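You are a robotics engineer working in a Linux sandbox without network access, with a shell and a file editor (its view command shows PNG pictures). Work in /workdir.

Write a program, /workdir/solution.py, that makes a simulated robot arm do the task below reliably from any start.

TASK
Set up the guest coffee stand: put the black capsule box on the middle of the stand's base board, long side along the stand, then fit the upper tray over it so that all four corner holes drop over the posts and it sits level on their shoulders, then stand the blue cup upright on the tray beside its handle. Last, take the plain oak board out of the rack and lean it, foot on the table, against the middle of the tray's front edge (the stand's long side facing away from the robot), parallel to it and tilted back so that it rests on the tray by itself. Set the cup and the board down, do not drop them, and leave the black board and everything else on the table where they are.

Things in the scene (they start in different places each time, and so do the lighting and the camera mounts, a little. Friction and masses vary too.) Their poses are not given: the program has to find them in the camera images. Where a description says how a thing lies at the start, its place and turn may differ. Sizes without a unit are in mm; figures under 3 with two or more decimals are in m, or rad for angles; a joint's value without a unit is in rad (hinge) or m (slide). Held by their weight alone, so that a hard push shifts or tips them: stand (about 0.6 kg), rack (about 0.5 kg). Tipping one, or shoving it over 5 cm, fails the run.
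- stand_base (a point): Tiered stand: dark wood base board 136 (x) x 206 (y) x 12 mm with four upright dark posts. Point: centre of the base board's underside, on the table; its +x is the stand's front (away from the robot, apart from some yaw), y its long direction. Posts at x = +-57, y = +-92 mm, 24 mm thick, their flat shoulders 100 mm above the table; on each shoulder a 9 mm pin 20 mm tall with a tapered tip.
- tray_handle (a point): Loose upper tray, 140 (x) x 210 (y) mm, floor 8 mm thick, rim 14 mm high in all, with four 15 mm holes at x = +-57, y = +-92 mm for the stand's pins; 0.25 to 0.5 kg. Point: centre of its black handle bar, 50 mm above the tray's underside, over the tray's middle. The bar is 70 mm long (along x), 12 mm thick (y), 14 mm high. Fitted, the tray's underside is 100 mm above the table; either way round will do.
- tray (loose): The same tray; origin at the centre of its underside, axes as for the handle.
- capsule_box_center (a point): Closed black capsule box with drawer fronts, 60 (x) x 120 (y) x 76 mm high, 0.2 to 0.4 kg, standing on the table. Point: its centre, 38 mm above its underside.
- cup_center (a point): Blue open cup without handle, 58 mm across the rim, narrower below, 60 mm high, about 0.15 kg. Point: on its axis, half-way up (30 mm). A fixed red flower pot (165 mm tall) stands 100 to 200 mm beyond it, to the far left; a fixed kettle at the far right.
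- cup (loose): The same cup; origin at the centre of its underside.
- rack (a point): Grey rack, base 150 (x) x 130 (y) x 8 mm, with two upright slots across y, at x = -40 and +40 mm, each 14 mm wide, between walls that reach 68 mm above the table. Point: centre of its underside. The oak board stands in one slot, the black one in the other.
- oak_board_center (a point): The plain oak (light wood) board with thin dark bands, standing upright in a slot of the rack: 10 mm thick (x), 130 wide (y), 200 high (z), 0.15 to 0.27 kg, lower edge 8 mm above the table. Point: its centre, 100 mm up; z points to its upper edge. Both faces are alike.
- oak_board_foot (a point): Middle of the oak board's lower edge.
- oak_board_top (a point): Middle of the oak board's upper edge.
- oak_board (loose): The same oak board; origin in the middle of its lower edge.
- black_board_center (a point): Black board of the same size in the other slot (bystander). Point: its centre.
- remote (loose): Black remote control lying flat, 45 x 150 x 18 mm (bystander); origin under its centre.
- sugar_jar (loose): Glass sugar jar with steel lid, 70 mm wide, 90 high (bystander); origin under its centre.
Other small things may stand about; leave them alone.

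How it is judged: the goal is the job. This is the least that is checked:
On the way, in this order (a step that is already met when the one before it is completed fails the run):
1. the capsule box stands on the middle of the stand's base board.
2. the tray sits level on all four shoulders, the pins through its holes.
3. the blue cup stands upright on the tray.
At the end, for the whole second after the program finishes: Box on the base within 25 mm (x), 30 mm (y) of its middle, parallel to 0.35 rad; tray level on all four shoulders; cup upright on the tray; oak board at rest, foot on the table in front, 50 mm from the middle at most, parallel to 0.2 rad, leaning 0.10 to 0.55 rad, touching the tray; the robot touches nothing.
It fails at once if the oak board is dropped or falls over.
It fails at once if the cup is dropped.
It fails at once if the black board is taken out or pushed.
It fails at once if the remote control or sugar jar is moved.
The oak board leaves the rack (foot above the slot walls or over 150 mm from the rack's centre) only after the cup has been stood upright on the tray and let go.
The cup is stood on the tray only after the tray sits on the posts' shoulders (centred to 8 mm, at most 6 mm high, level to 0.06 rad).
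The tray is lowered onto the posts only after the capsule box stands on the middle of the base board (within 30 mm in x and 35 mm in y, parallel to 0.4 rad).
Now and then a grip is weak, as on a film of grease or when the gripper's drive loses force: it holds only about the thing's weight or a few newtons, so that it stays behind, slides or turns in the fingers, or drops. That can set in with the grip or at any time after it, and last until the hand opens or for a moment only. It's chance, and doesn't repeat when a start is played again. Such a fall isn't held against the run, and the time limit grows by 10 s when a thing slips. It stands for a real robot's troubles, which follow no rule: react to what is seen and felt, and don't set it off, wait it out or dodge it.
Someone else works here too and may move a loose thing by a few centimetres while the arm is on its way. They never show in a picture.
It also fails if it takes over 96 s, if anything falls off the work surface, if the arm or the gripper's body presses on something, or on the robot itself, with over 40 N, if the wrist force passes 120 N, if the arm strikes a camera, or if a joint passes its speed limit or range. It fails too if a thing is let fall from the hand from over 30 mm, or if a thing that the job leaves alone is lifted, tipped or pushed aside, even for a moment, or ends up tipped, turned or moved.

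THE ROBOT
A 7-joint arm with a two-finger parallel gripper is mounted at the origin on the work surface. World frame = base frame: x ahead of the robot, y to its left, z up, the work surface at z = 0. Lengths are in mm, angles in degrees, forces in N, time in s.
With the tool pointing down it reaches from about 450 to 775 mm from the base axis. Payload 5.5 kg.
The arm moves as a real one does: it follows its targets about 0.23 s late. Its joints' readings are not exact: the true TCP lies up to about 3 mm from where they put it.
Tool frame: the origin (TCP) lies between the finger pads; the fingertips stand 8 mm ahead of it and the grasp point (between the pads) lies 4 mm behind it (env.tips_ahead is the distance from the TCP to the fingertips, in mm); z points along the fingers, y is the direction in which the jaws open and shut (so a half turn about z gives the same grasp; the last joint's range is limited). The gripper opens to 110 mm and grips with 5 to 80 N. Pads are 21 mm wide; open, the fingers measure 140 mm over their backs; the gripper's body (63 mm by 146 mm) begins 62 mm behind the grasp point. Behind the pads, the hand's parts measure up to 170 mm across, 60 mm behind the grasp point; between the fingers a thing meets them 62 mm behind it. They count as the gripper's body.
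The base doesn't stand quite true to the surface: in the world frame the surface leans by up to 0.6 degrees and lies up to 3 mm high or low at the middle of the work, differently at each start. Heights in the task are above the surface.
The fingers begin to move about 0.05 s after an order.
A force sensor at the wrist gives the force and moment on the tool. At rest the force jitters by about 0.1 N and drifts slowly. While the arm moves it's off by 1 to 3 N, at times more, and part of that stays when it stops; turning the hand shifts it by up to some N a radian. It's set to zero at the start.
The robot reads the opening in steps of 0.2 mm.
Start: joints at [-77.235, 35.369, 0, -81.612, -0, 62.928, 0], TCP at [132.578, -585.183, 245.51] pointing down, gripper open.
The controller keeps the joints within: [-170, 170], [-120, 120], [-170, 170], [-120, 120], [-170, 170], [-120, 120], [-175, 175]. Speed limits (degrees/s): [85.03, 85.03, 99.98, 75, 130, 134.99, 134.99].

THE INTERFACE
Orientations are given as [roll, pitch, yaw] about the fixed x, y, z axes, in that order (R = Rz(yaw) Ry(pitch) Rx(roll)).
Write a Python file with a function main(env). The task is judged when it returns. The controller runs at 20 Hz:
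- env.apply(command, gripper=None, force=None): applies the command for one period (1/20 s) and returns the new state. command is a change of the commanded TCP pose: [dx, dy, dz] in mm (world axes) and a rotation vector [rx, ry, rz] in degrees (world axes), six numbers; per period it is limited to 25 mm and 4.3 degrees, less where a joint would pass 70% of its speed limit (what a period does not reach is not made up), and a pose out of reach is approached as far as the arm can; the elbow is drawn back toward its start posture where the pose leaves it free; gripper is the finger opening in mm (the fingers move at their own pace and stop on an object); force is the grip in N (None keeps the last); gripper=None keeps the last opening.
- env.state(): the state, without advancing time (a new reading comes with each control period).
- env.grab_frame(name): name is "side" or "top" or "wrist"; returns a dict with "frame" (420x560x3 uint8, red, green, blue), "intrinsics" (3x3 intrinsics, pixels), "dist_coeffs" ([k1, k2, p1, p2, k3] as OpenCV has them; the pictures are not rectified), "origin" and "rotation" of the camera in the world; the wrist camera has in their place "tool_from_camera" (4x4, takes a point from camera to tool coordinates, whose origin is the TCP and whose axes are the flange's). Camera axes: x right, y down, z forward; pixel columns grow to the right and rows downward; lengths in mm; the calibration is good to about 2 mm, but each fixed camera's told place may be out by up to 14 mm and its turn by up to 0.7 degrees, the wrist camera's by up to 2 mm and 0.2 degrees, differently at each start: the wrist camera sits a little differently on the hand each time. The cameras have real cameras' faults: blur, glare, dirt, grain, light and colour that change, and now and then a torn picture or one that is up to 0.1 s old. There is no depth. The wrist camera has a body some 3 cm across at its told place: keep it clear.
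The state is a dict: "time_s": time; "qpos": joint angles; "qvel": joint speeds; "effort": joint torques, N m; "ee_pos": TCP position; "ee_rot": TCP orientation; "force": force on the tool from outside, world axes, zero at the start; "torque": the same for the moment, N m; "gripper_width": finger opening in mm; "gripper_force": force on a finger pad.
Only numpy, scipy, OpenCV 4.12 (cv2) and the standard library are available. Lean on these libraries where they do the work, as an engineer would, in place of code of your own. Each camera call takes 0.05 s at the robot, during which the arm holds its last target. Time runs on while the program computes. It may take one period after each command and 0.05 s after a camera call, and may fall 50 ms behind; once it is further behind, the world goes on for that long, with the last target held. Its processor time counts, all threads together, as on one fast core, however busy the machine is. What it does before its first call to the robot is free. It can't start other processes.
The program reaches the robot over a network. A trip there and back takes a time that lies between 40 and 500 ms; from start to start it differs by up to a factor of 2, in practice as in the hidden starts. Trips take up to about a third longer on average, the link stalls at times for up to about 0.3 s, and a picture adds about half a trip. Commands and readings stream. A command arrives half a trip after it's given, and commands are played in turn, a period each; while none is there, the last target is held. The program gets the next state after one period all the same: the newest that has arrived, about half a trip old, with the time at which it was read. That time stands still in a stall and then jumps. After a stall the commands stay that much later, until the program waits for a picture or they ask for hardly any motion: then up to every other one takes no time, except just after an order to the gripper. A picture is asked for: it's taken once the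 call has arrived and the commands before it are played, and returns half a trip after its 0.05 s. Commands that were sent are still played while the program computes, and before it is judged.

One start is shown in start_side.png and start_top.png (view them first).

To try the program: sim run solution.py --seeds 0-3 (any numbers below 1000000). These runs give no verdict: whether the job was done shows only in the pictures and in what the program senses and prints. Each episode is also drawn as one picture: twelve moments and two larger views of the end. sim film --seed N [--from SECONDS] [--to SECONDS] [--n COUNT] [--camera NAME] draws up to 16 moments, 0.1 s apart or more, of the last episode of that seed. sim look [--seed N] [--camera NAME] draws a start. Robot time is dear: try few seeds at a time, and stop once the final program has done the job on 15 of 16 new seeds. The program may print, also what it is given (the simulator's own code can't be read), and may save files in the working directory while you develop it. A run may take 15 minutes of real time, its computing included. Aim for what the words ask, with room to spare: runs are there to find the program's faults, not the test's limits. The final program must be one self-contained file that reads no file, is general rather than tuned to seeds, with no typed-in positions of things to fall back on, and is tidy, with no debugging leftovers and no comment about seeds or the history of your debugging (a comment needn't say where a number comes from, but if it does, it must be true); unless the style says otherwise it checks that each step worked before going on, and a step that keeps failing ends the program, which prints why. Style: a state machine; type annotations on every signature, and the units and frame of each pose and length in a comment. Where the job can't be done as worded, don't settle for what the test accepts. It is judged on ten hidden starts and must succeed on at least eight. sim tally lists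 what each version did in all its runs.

View /workdir/start_side.png

View /workdir/start_top.png

```bash
cd /workdir; ls -la; sim --help; sim run --help; sim look --help; sim film --help; nproc; python3 -V
```

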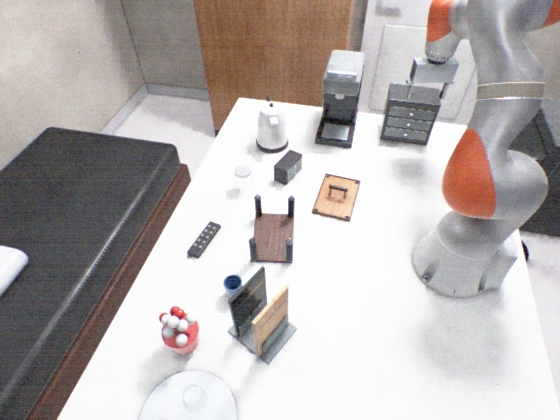

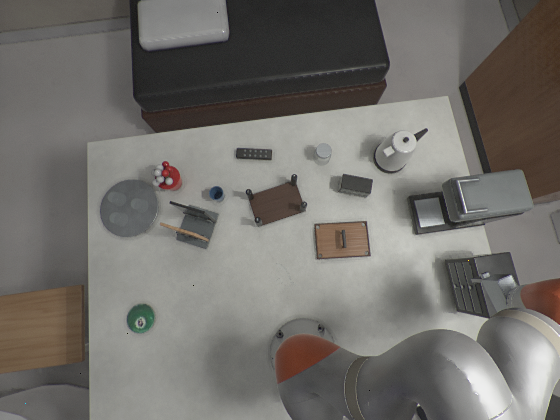

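```text
total 632
drwxr-xr-x  3 agent agent   4096 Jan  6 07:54 .
drwxr-xr-x 23 root  root    4096 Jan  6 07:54 ..
drwxr-xr-x  2 agent agent   4096 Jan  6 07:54 pics
-rw-r--r--  1 agent agent 318780 Jan  1  1970 start_side.png
-rw-r--r--  1 agent agent 313469 Jan  1  1970 start_top.png
usage: sim [-h] {run,look,film,tally} ...

positional arguments:
  {run,look,film,tally}

options:
  -h, --help            show this help message and exit
usage: sim run [-h] [--seeds SEEDS] [--film] program

positional arguments:
  program

options:
  -h, --help     show this help message and exit
  --seeds SEEDS
  --film
usage: sim look [-h] [--seed SEED] [--camera CAMERA]

options:
  -h, --help       show this help message and exit
  --seed SEED
  --camera CAMERA
usage: sim film [-h] [--seed SEED] [--from START] [--to STOP] [--n N]
                [--camera CAMERA]

options:
  -h, --help       show this help message and exit
  --seed SEED
  --from START
  --to STOP
  --n N
  --camera CAMERA
4
Python 3.13.15
```

```bash
cd /workdir; for s in 1 2; do sim look --seed $s; done; sim look --seed 1 --camera wrist; ls pics; sim tally; python3 -c "import cv2,scipy,numpy;print(cv2.__version__,scipy.__version__,numpy.__version__)"; pip list 2>/dev/null
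```

```text
picture: /workdir/pics/look_1.png
picture: /workdir/pics/look_2.png
picture: /workdir/pics/look_3.png
look_1.png
look_2.png
look_3.png
no runs yet
4.12.0 1.16.1 2.3.5
```

View /workdir/pics/look_1.png

View /workdir/pics/look_2.png

View /workdir/pics/look_3.png

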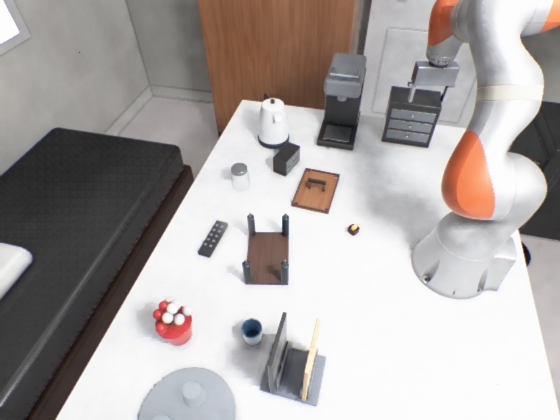

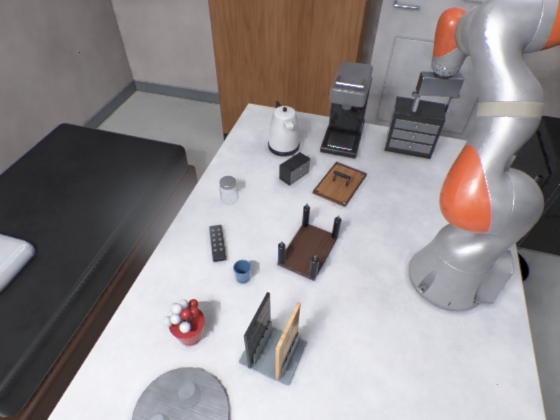

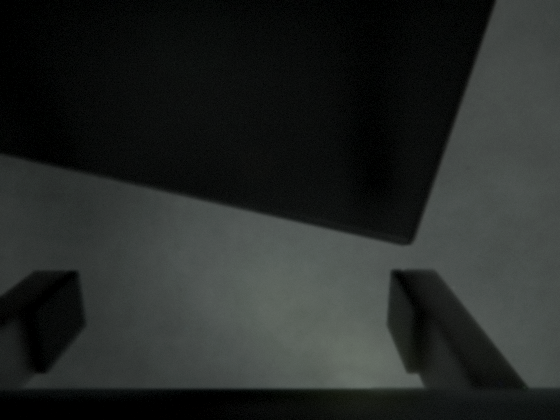

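```bash
cd /workdir; mkdir -p dev data; cat > dev/probe.py <<'E'
import numpy as np, pickle, time
from scipy.spatial.transform import Rotation as Ro
def main(env):
    s=env.state(); print(s, env.tips_ahead, [a for a in dir(env) if not a.startswith('_')])
    out=[]
    for n in ['side','top','wrist']:
        f=env.grab_frame(n); out.append((n,f,env.state())); print(n,{k:v for k,v in f.items() if k!='frame'}, env.state()['time_s'])
    pickle.dump(out,open('/workdir/data/probe_%d.pkl'%(time.time()*10%1e7),'wb'))
E
sim run dev/probe.py --seeds 0; ls data
```

```text
seed 0: ran (1.76 s)
  peaks (forces smoothed over 0.04 s; joint_speed as a share of its limit): {'wrist_N': 0.05, 'joint_speed': 0.0}
  printed:
    {'time_s': 0.0, 'qpos': array([-7.72360600e+01,  3.53679390e+01,  2.59851213e-03, -8.16115678e+01,
           -2.89503247e-06,  6.29244294e+01,  2.56161627e-03]), 'qvel': array([-0.22837358, -0.09260076, -0.18444354, -0.00788641,  0.09884868,
            0.3290253 ,  0.03610544]), 'effort': array([-6.50270821e-02, -5.98201333e+01, -5.43834181e-01,  2.47921421e+01,
           -6.54829248e-01, -1.32837393e-02,  1.25414742e-02]), 'ee_pos': array([ 132.59333709, -585.2026387 ,  245.52143768]), 'ee_rot': array([1.79998494e+02, 9.60636885e-02, 1.02763496e+02]), 'force': array([0., 0., 0.]), 'torque': array([-0.00146493, -0.00094757, -0.00220349]), 'gripper_force': 0.0, 'gripper_width': 110.432} 8.0 ['Unreachable', 'apply', 'grab_frame', 'state', 'tips_ahead']
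    side {'intrinsics': array([[379.84625,   0.     , 276.07   ],
           [  0.     , 379.37375, 211.2325 ],
           [  0.     ,   0.     ,   1.     ]]), 'dist_coeffs': array([-0.05518,  0.06231, -0.00017,  0.00153, -0.02112]), 'origin': array([ 353.94077673,  778.49597574, 1006.06840816]), 'rotation': array([-137.79580823,   -0.98982762, -163.47170409])} 0.1167
    top {'intrinsics': array([[320.88875,   0.     , 280.62   ],
           [  0.     , 320.94125, 202.71   ],
           [  0.     ,   0.     ,   1.     ]]), 'dist_coeffs': array([-3.283e-02,  3.659e-02, -2.300e-04,  3.000e-05, -1.260e-02]), 'origin': array([ 314.4936603 ,    7.38414849, 1258.18240123]), 'rotation': array([-167.04938915,    0.48303593,  -91.70156004])} 0.2583
    wrist {'intrinsics': array([[427.65333333,   0.        , 285.73      ],
           [  0.        , 427.65333333, 209.94333333],
           [  0.        ,   0.        ,   1.        ]]), 'dist_coeffs': array([0., 0., 0., 0., 0.]), 'tool_from_camera': array([[-5.68693229e-04,  9.59116028e-01,  2.83012582e-01,
            -7.34283052e+01],
           [-9.99999744e-01, -6.68082956e-04,  2.54674146e-04,
            -1.64136264e+01],
           [ 4.33337938e-04, -2.83012365e-01,  9.59116163e-01,
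            -1.29766308e+02],
           [ 0.00000000e+00,  0.00000000e+00,  0.00000000e+00,
             1.00000000e+00]])} 0.4333
1 run
probe_2221740.pkl
```

```bash
cd /workdir; mkdir -p data/look; time for s in $(seq 0 23); do for c in top side; do p=$(sim look --seed $s --camera $c | awk '{print $2}'); cp $p data/look/${c}_$s.png; done; done
cat > dev/mont.py <<'E'
import cv2,numpy as np
def mont(ims,cols,path):
    while len(ims)%cols: ims.append(np.zeros_like(ims[0]))
    cv2.imwrite(path,np.vstack([np.hstack(ims[i:i+cols]) for i in range(0,len(ims),cols)]))
E
cd dev; python3 -c "
from mont import *
for k in range(2):
  mont([cv2.resize(cv2.imread(f'../data/look/top_{s}.png')[100:300,120:440],None,fx=2,fy=2,interpolation=cv2.INTER_CUBIC) for s in range(12*k,12*k+12)],3,f'../pics/m{k}.png')"
```

View /workdir/pics/m0.png

View /workdir/pics/m1.png

```text

real	1m42.613s
user	0m1.999s
sys	0m0.710s
```

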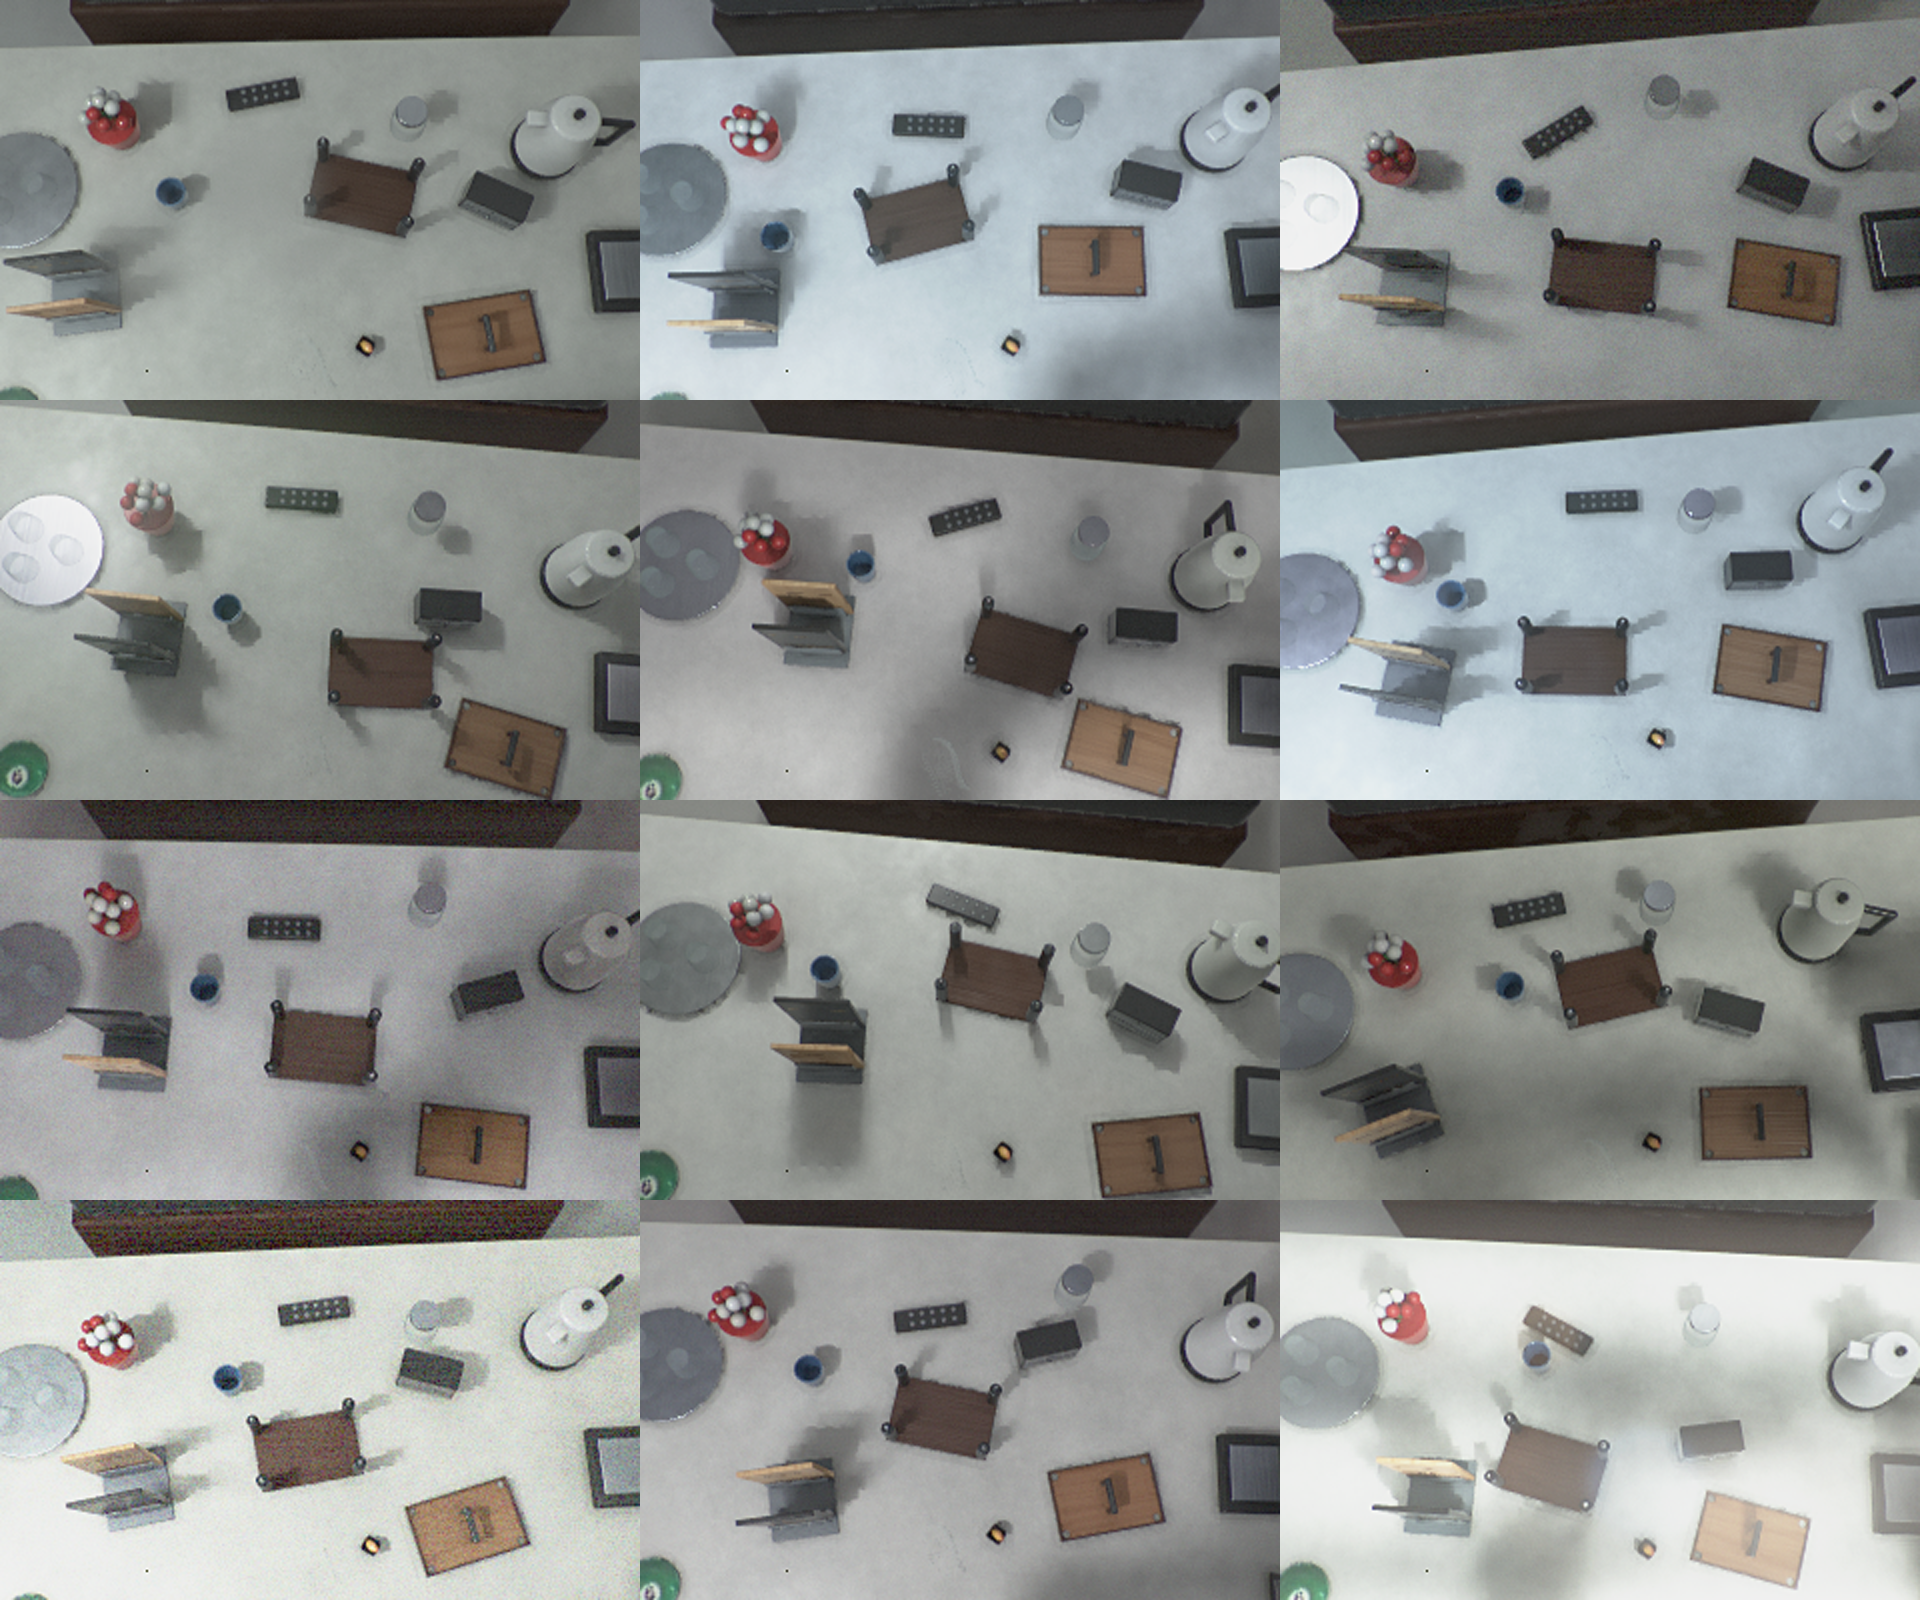

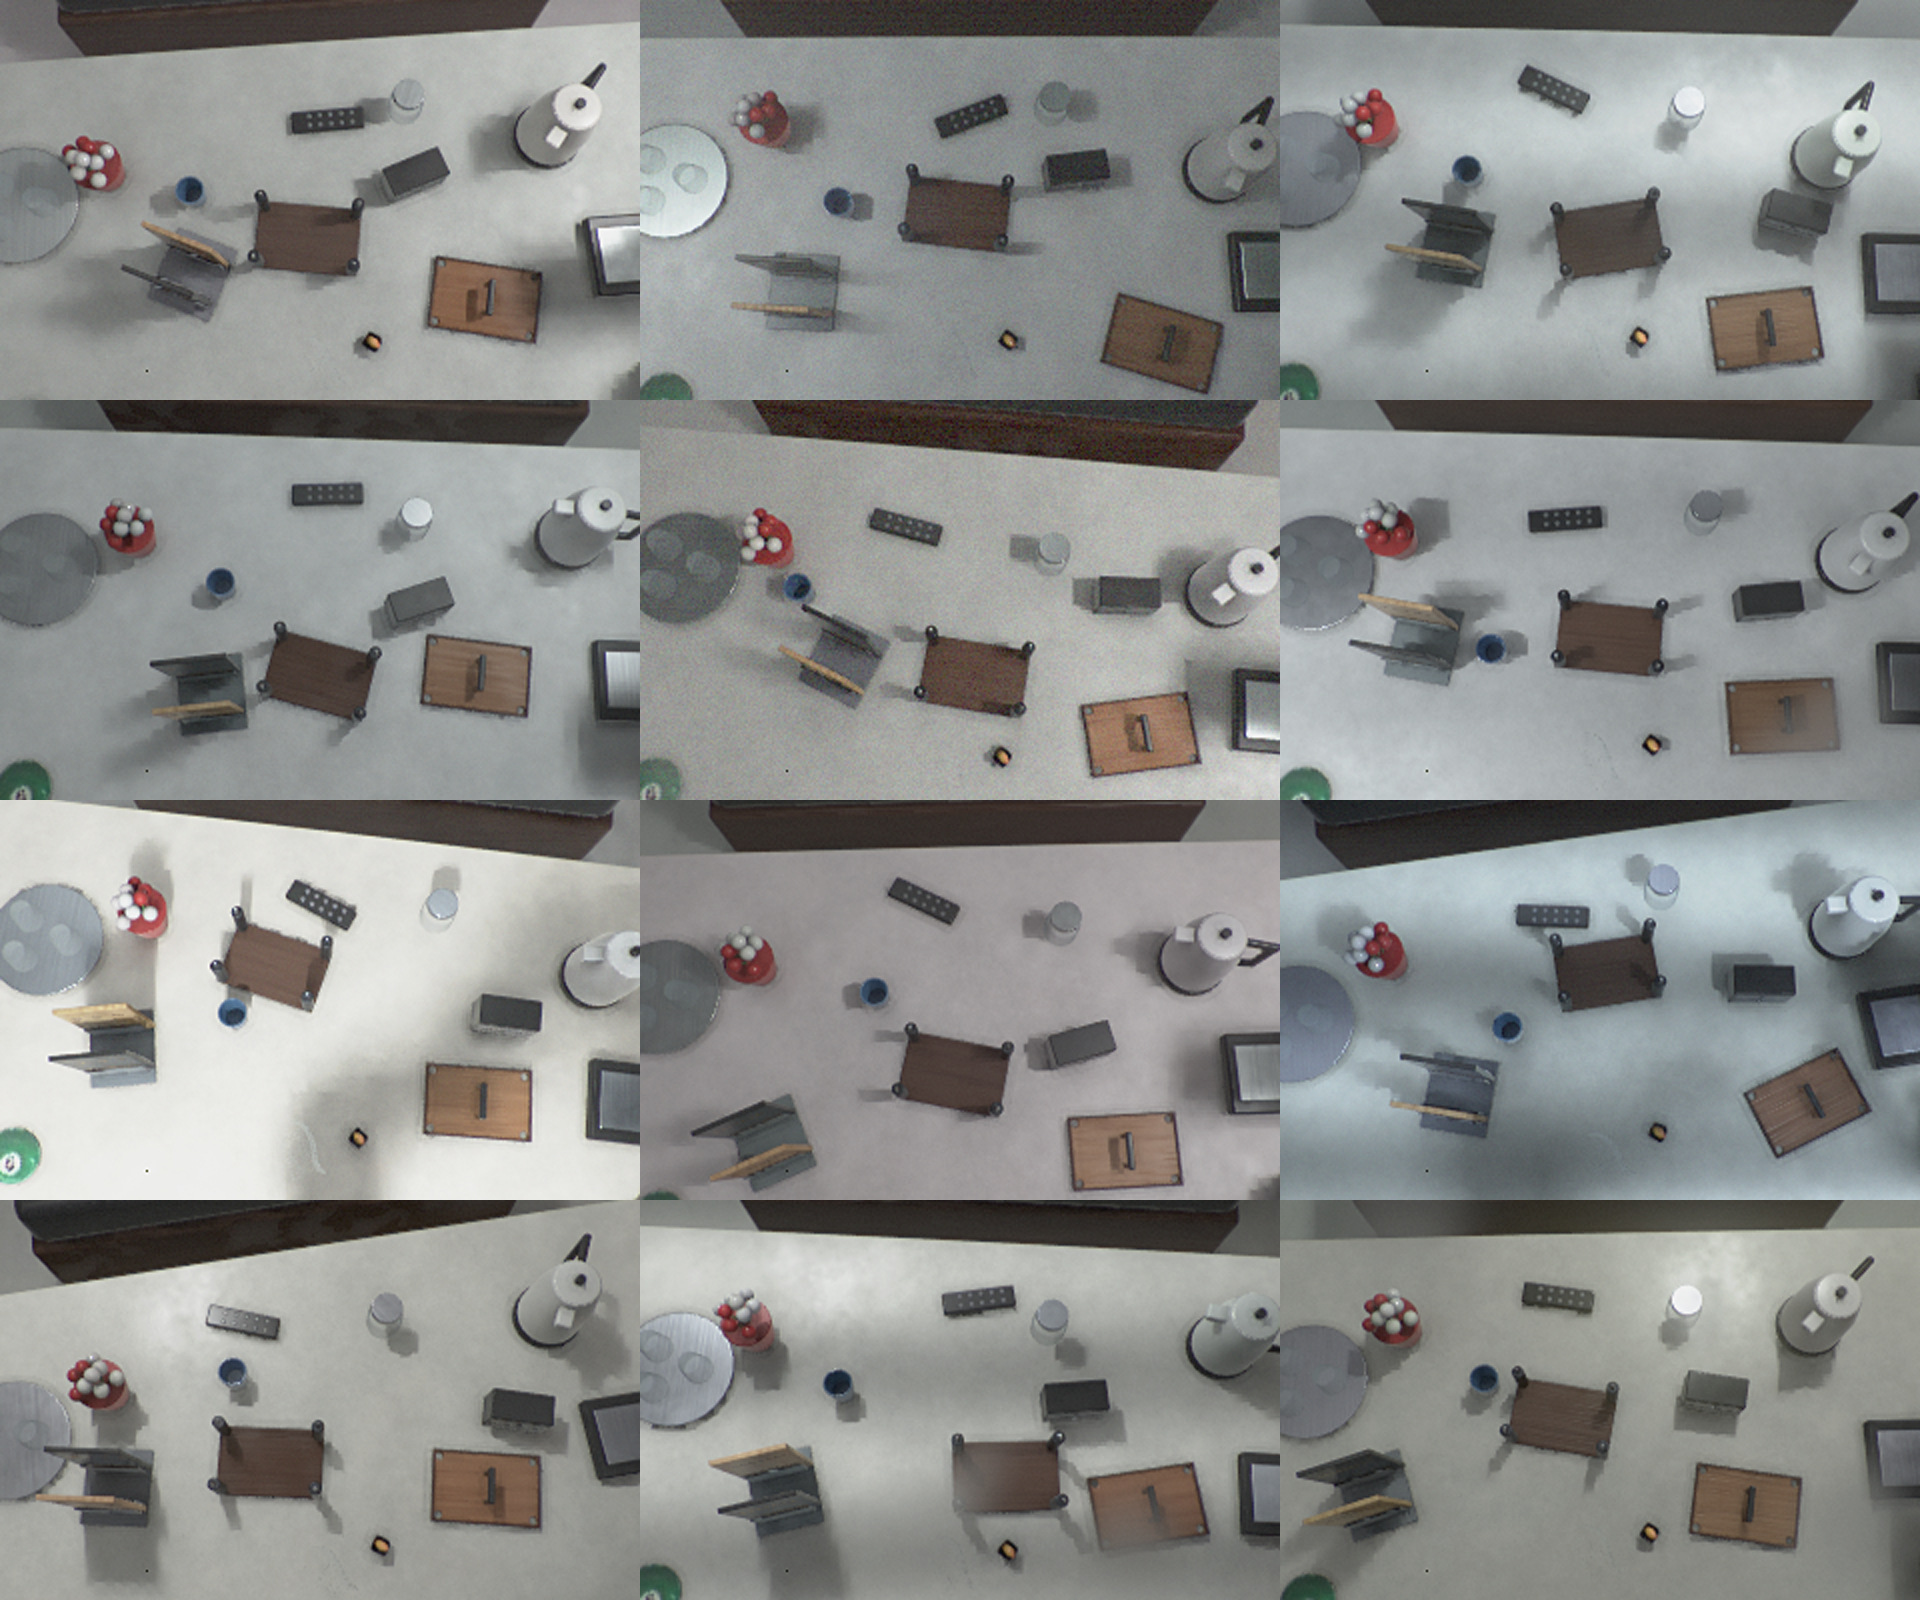

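```bash
cd /workdir; cat > dev/probe.py <<'E'
import numpy as np, pickle, time
from scipy.spatial.transform import Rotation as Ro
def main(env):
    s=env.state(); out=[]; log=[]
    P=s['ee_pos'].copy(); R=Ro.from_euler('xyz',s['ee_rot'],degrees=True)
    def grab(n):
        f=env.grab_frame(n); out.append((n,f,env.state()))
    def move(p,yaw,T,w=None):
        nonlocal P,R
        R1=Ro.from_euler('xyz',[180,0,yaw],degrees=True); rv=(R1*R.inv()).as_rotvec(degrees=True); d=np.array(p)-P
        n=int(T*20); u=np.linspace(0,1,n+1); u=3*u**2-2*u**3
        for i,k in enumerate(np.diff(u)):
            log.append((P+d*u[i+1],env.apply(np.r_[d*k,rv*k],gripper=w)))
        P=np.array(p,float);R=R1
        for i in range(10): log.append((P,env.apply(np.zeros(6))))
        print(np.round(env.state()['ee_pos']-P,2),np.round(env.state()['ee_rot'],2),env.state()['time_s'])
    grab('top');grab('side')
    move([140,-580,380],103,0.8)
    move([620,-260,380],180,2.2); grab('wrist')
    move([660,0,380],180,1.1); grab('wrist')
    move([620,280,380],180,1.1); grab('wrist'); grab('top'); grab('side')
    pickle.dump((out,log),open('/workdir/data/sv_%d.pkl'%(time.time()*10%1e7),'wb'))
E
rm data/*.pkl; sim run dev/probe.py --seeds 1,7,11,16 ; ls data
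```

```text
seed 1: ran (9.95 s)
  peaks (forces smoothed over 0.04 s; joint_speed as a share of its limit): {'wrist_N': 2.19, 'joint_speed': 0.4}
  printed:
    [-0.07 -0.15 -1.38] [-1.80e+02  1.00e-02  1.03e+02] 1.6333
    [-0.92 -0.68 -0.01] [180.     0.   179.84] 4.3417
    [-0.17 -1.56  0.  ] [ 180.      0.   -179.99] 6.1917
    [ 0.35 -1.95 -0.04] [-180.     -0.   -179.99] 8.0
seed 7: ran (9.82 s)
  peaks (forces smoothed over 0.04 s; joint_speed as a share of its limit): {'wrist_N': 2.16, 'joint_speed': 0.4}
  printed:
    [-0.05 -0.15 -1.26] [1.80e+02 1.00e-02 1.03e+02] 1.6083
    [-0.85 -0.63 -0.03] [179.99  -0.   179.86] 4.3083
    [-0.15 -1.39 -0.  ] [ 180.   -0. -180.] 6.1167
    [ 0.31 -1.57 -0.01] [ 180.     -0.   -179.99] 7.9167
seed 11: ran (10.02 s)
  peaks (forces smoothed over 0.04 s; joint_speed as a share of its limit): {'wrist_N': 2.1, 'joint_speed': 0.4}
  printed:
    [-0.05 -0.17 -1.28] [1.80e+02 1.00e-02 1.03e+02] 1.625
    [-1.25 -0.92  0.02] [1.8000e+02 1.0000e-02 1.7979e+02] 4.325
    [-0.15 -1.5   0.03] [ 1.8000e+02  1.0000e-02 -1.7999e+02] 6.275
    [ 0.3  -1.62  0.  ] [ 180.      0.   -179.99] 8.0833
seed 16: ran (9.67 s)
  peaks (forces smoothed over 0.04 s; joint_speed as a share of its limit): {'wrist_N': 2.18, 'joint_speed': 0.4}
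  printed:
    [-0.06 -0.16 -1.14] [-1.80e+02  2.00e-02  1.03e+02] 1.55
    [-0.55 -0.38  0.02] [180.     0.   179.92] 4.25
    [-0.14 -1.11  0.05] [ 1.8000e+02  1.0000e-02 -1.7999e+02] 5.9833
    [ 0.36 -2.06 -0.  ] [ 180.      0.   -179.99] 7.7333
seed 1 drawn, picture: /workdir/pics/film_5_1.png
seed 7 drawn, picture: /workdir/pics/film_5_7.png
seed 11 drawn, picture: /workdir/pics/film_5_11.png
seed 16 drawn, picture: /workdir/pics/film_5_16.png
4 run
look
sv_2223585.pkl
sv_2223592.pkl
sv_2223599.pkl
sv_2223601.pkl
```

```bash
cd /workdir/dev; python3 -c "
from mont import *
import pickle,glob
ims=[]
for p in sorted(glob.glob('../data/sv_*')):
  out,log=pickle.load(open(p,'rb'))
  ims+=[f['frame'][...,::-1] for n,f,s in out if n=='wrist']
  print([ (np.round(f['origin']),np.round(f['rotation'],1)) for n,f,s in out[:2]])
mont(ims,3,'../pics/m0.png')
for P,s in log[-34:]: print(np.round(P,1),round(s['time_s'],3),np.round(s['ee_pos'],1),np.round(s['force'],2))
"
```

View /workdir/pics/m0.png

View /workdir/pics/film_5_16.png

```text
[(array([ 276.,    4., 1256.]), array([-165.5,   -0. ,  -84. ])), (array([ 329.,  776., 1031.]), array([-139.3,    1.5, -164.9]))]
[(array([ 289.,   21., 1280.]), array([-1.67e+02, -1.00e-01, -8.67e+01])), (array([ 359.,  785., 1044.]), array([-139.3,    0.3, -165.7]))]
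[(array([ 297.,   29., 1272.]), array([-167. ,    0.8,  -92.2])), (array([ 362.,  798., 1016.]), array([-137.6,    0.2, -165.7]))]
[(array([ 298.,    8., 1280.]), array([-166.6,   -0.4,  -85. ])), (array([ 373.,  774., 1011.]), array([-137.7,    1.2, -167.6]))]
[660.   0. 380.] 5.933 [659.8  -1.7 380. ] [ 0.53  0.67 -0.21]
[660.   0. 380.] 5.983 [659.9  -1.1 380.1] [ 0.46  0.88 -0.12]
[659.8   1.7 380. ] 6.183 [ 6.6e+02 -2.0e-01  3.8e+02] [ 0.42  0.51 -0.16]
[659.1   6.5 380. ] 6.233 [ 6.599e+02 -2.000e-01  3.800e+02] [ 0.55  0.41 -0.12]
[658.   14.2 380. ] 6.275 [ 6.6e+02 -1.0e-01  3.8e+02] [0.63 0.22 0.01]
[656.5  24.4 380. ] 6.333 [6.599e+02 4.000e-01 3.800e+02] [ 0.95 -0.57  0.16]
[654.7  36.8 380. ] 6.367 [659.8   1.3 380. ] [ 0.97 -1.02  0.22]
[652.7  51.1 380. ] 6.367 [659.8   1.3 380. ] [ 0.97 -1.02  0.22]
[650.4  67.  380. ] 6.367 [659.8   1.3 380. ] [ 0.97 -1.02  0.22]
[648.   84.1 380. ] 6.533 [657.8  16.2 380. ] [ 0.25  0.6  -0.31]
[645.4 102.2 380. ] 6.583 [657.   22.2 380. ] [ 0.5  -0.01  0.  ]
[642.7 121.  380. ] 6.633 [656.1  28.3 380. ] [ 0.45 -1.51 -0.93]
[640. 140. 380.] 6.683 [655.1  36.2 380. ] [ 0.71 -1.83 -0.41]
[637.3 159.  380. ] 6.733 [653.8  46.5 380. ] [-0.22 -1.18 -0.29]
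[634.6 177.8 380. ] 6.775 [652.5  56.6 380. ] [ 0.88 -2.6  -0.76]
[632.  195.9 380. ] 6.833 [650.4  72.9 380.1] [ 1.25 -1.59  0.11]
[629.6 213.  380. ] 6.883 [648.4  88.4 380. ] [ 1.51 -1.7  -0.44]
[627.3 228.9 380. ] 6.925 [646.6 102.2 380. ] [ 1.07 -1.79 -0.05]
[625.3 243.2 380. ] 6.983 [644.  122.3 380.1] [1.04 0.3  0.29]
[623.5 255.6 380. ] 7.025 [642.  137.2 380.1] [ 0.84  1.27 -0.6 ]
[622.  265.8 380. ] 7.075 [639.6 155.  380.1] [ 1.99  1.23 -0.3 ]
[620.9 273.5 380. ] 7.133 [636.7 175.5 380.1] [-0.06  2.03 -0.39]
[620.2 278.3 380. ] 7.175 [634.7 189.7 380.1] [ 0.58  1.63 -0.54]
[620. 280. 380.] 7.233 [631.9 208.5 380.1] [-0.09  0.98 -0.73]
[620. 280. 380.] 7.283 [629.6 223.4 380.1] [-0.26  1.2  -0.68]
[620. 280. 380.] 7.333 [627.5 236.7 380.1] [0.51 2.07 1.28]
[620. 280. 380.] 7.383 [625.7 248.2 380. ] [1.09 2.04 0.43]
[620. 280. 380.] 7.433 [624.1 257.5 380. ] [ 0.33  2.2  -0.1 ]
[620. 280. 380.] 7.475 [623.  263.5 380. ] [-0.55  1.45  0.4 ]
[620. 280. 380.] 7.533 [622.  269.5 380. ] [-0.66  1.    0.03]
[620. 280. 380.] 7.583 [621.3 273.  380. ] [-0.12  1.13 -0.07]
[620. 280. 380.] 7.633 [620.8 275.3 380. ] [0.51 1.3  0.13]
[620. 280. 380.] 7.683 [620.6 276.8 380. ] [ 0.68  1.01 -0.16]
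[620. 280. 380.] 7.733 [620.4 277.9 380. ] [ 0.81  0.4  -0.2 ]
```

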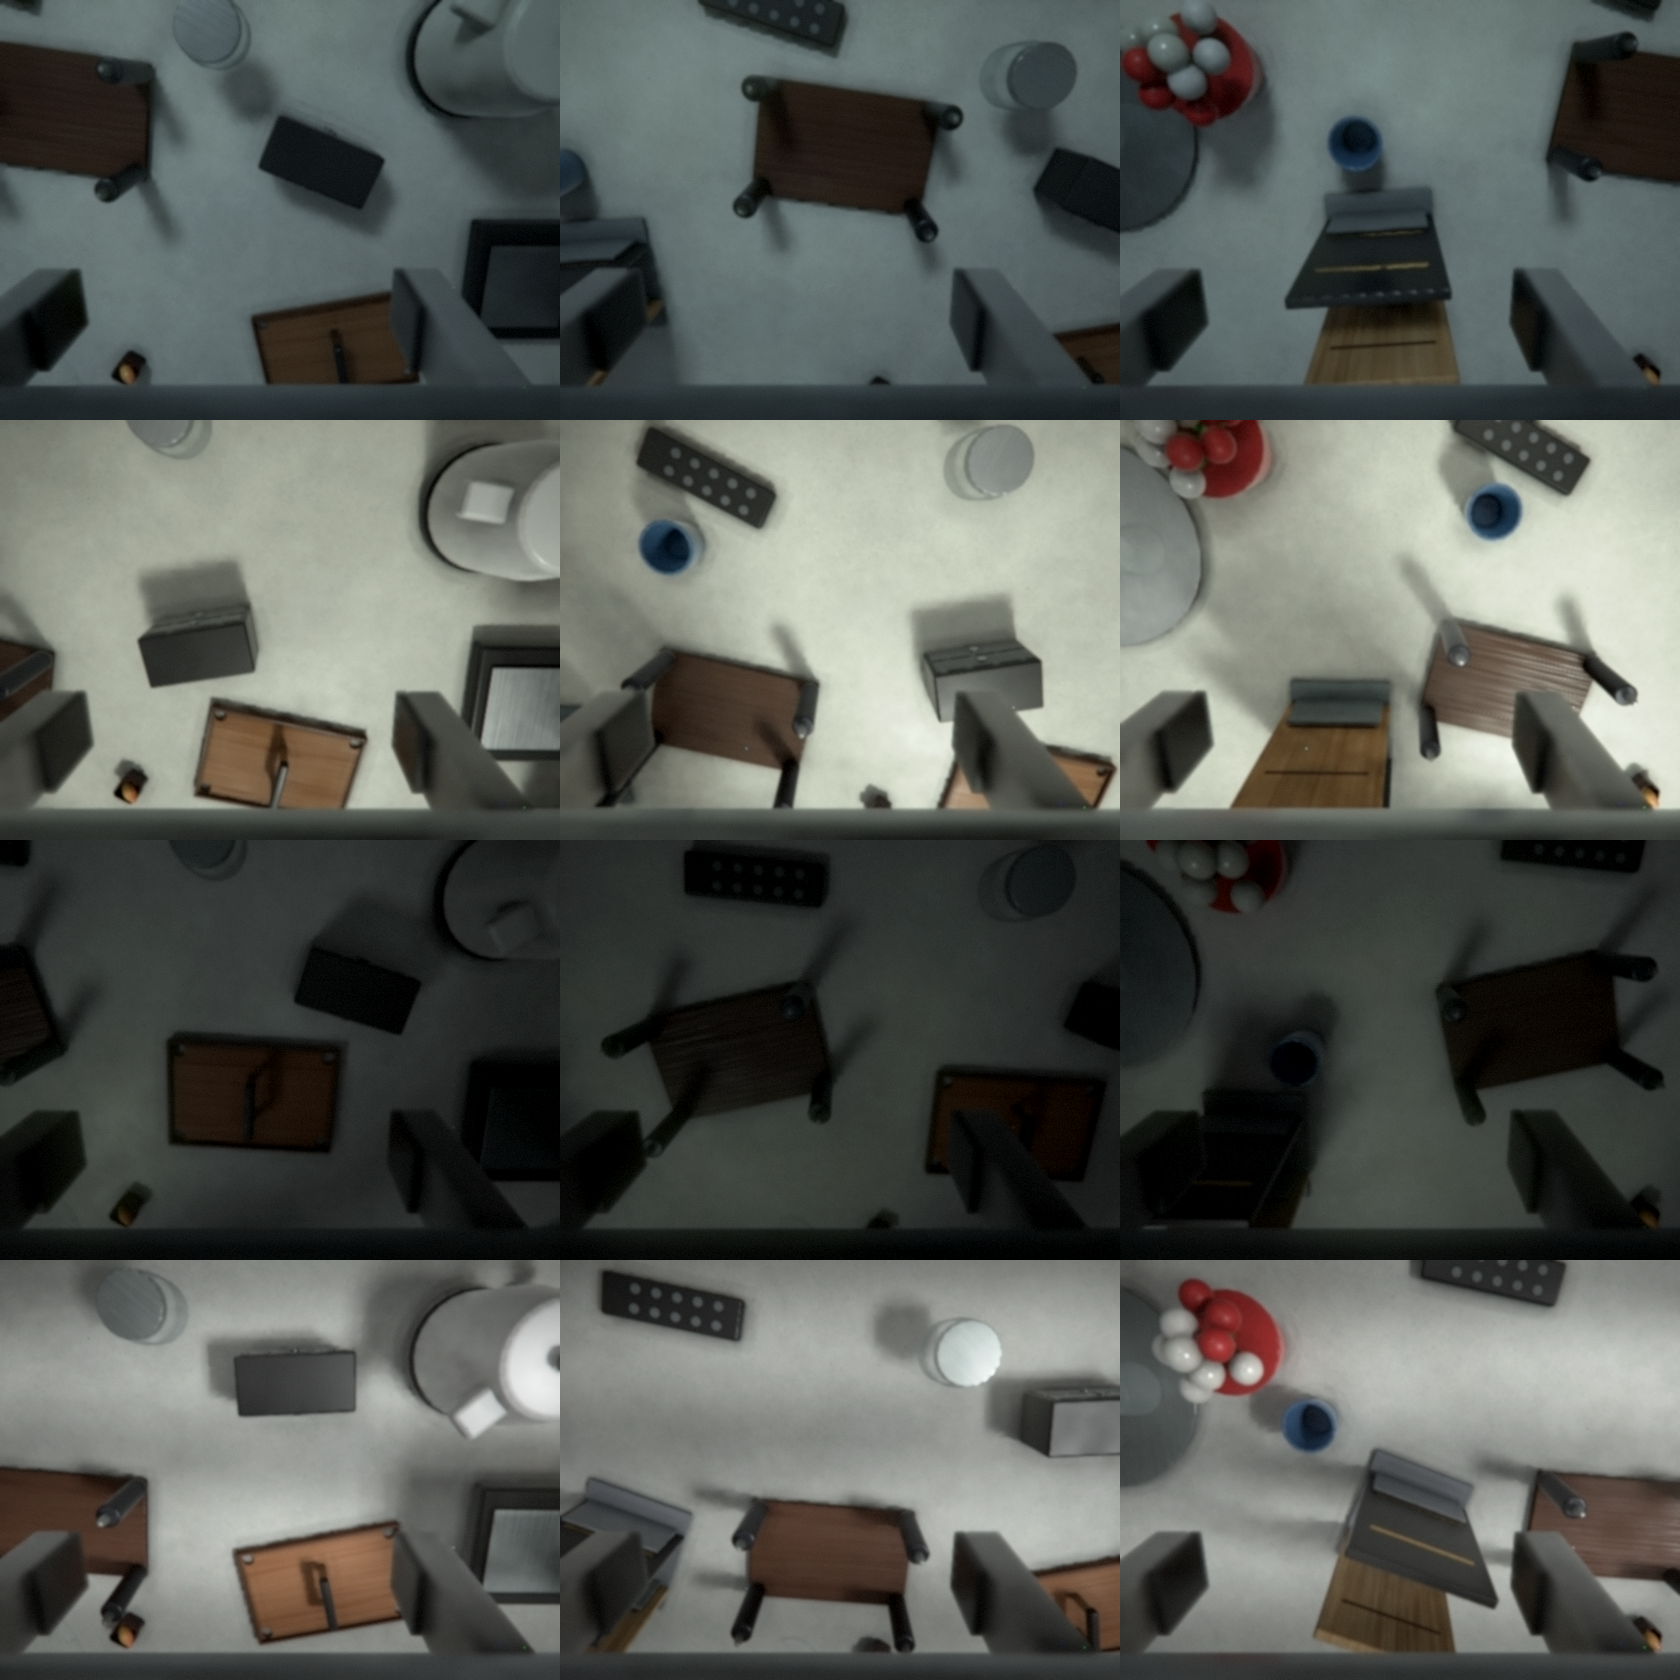

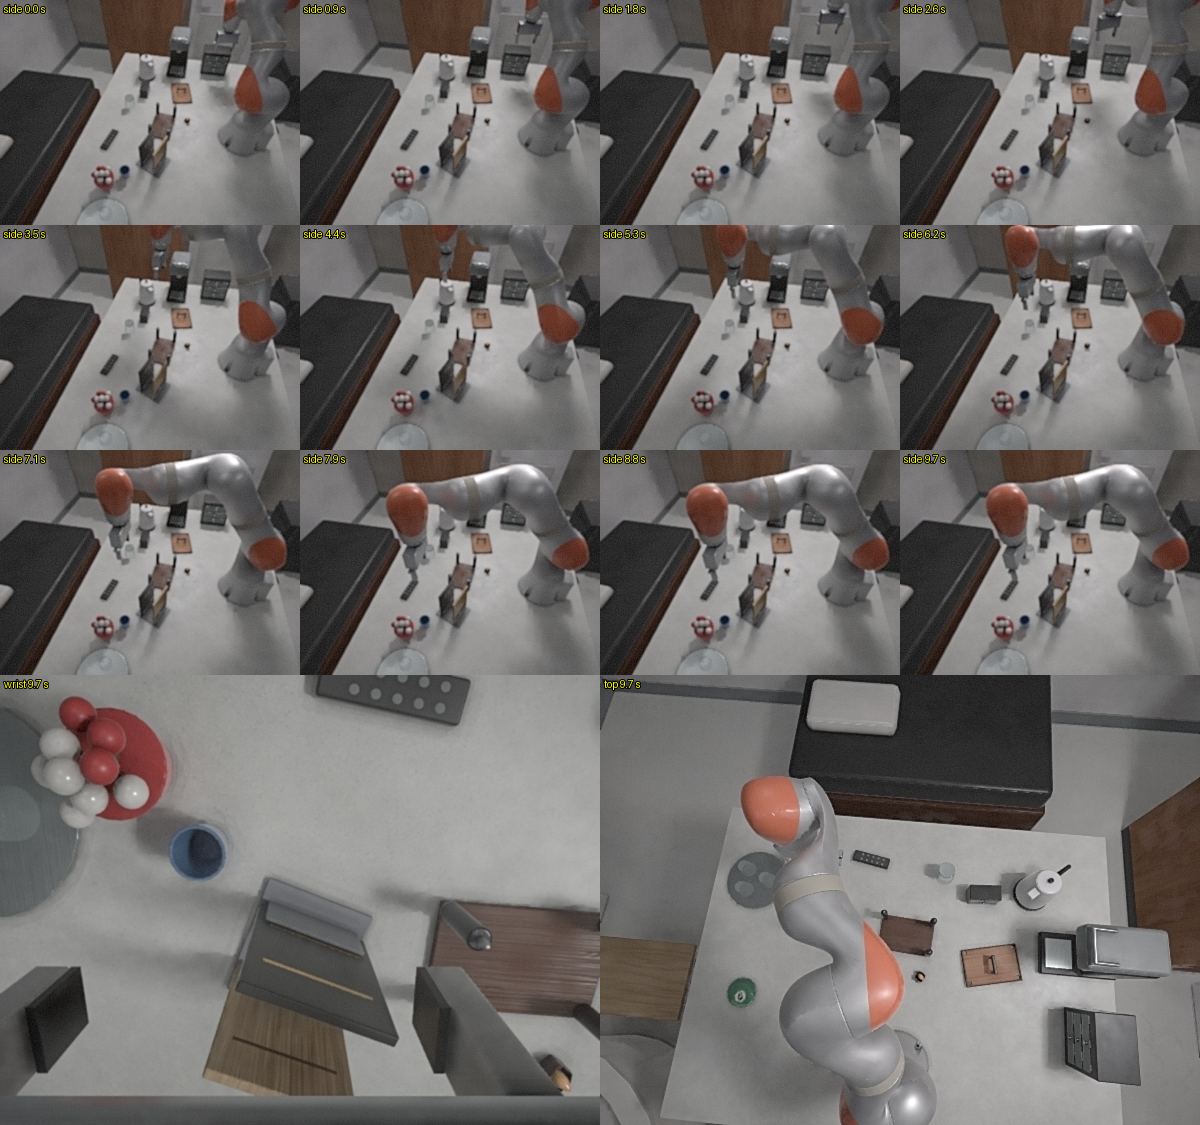

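```bash
cd /workdir/dev; python3 -c "
from mont import *
import pickle,glob
D=[pickle.load(open(p,'rb'))[0] for p in sorted(glob.glob('../data/sv_*'))]
def c(i,k,x,y,w=200,h=150,g=1): return cv2.resize(np.clip(D[i][k][1]['frame'][y:y+h,x:x+w,::-1]*float(g),0,255).astype('u1'),(800,600),interpolation=cv2.INTER_CUBIC)
mont([c(3,2,220,250),c(0,3,160,60,260,195,2),c(0,4,150,100,280,210,2),c(2,4,60,170,280,210,4),c(3,1,180,240,160,120),c(3,6,130,220,200,150)],2,'../pics/m0.png')
"; sim look --seed 16 --camera side
```

View /workdir/pics/m0.png

```text
picture: /workdir/dev/pics/look_52.png
```

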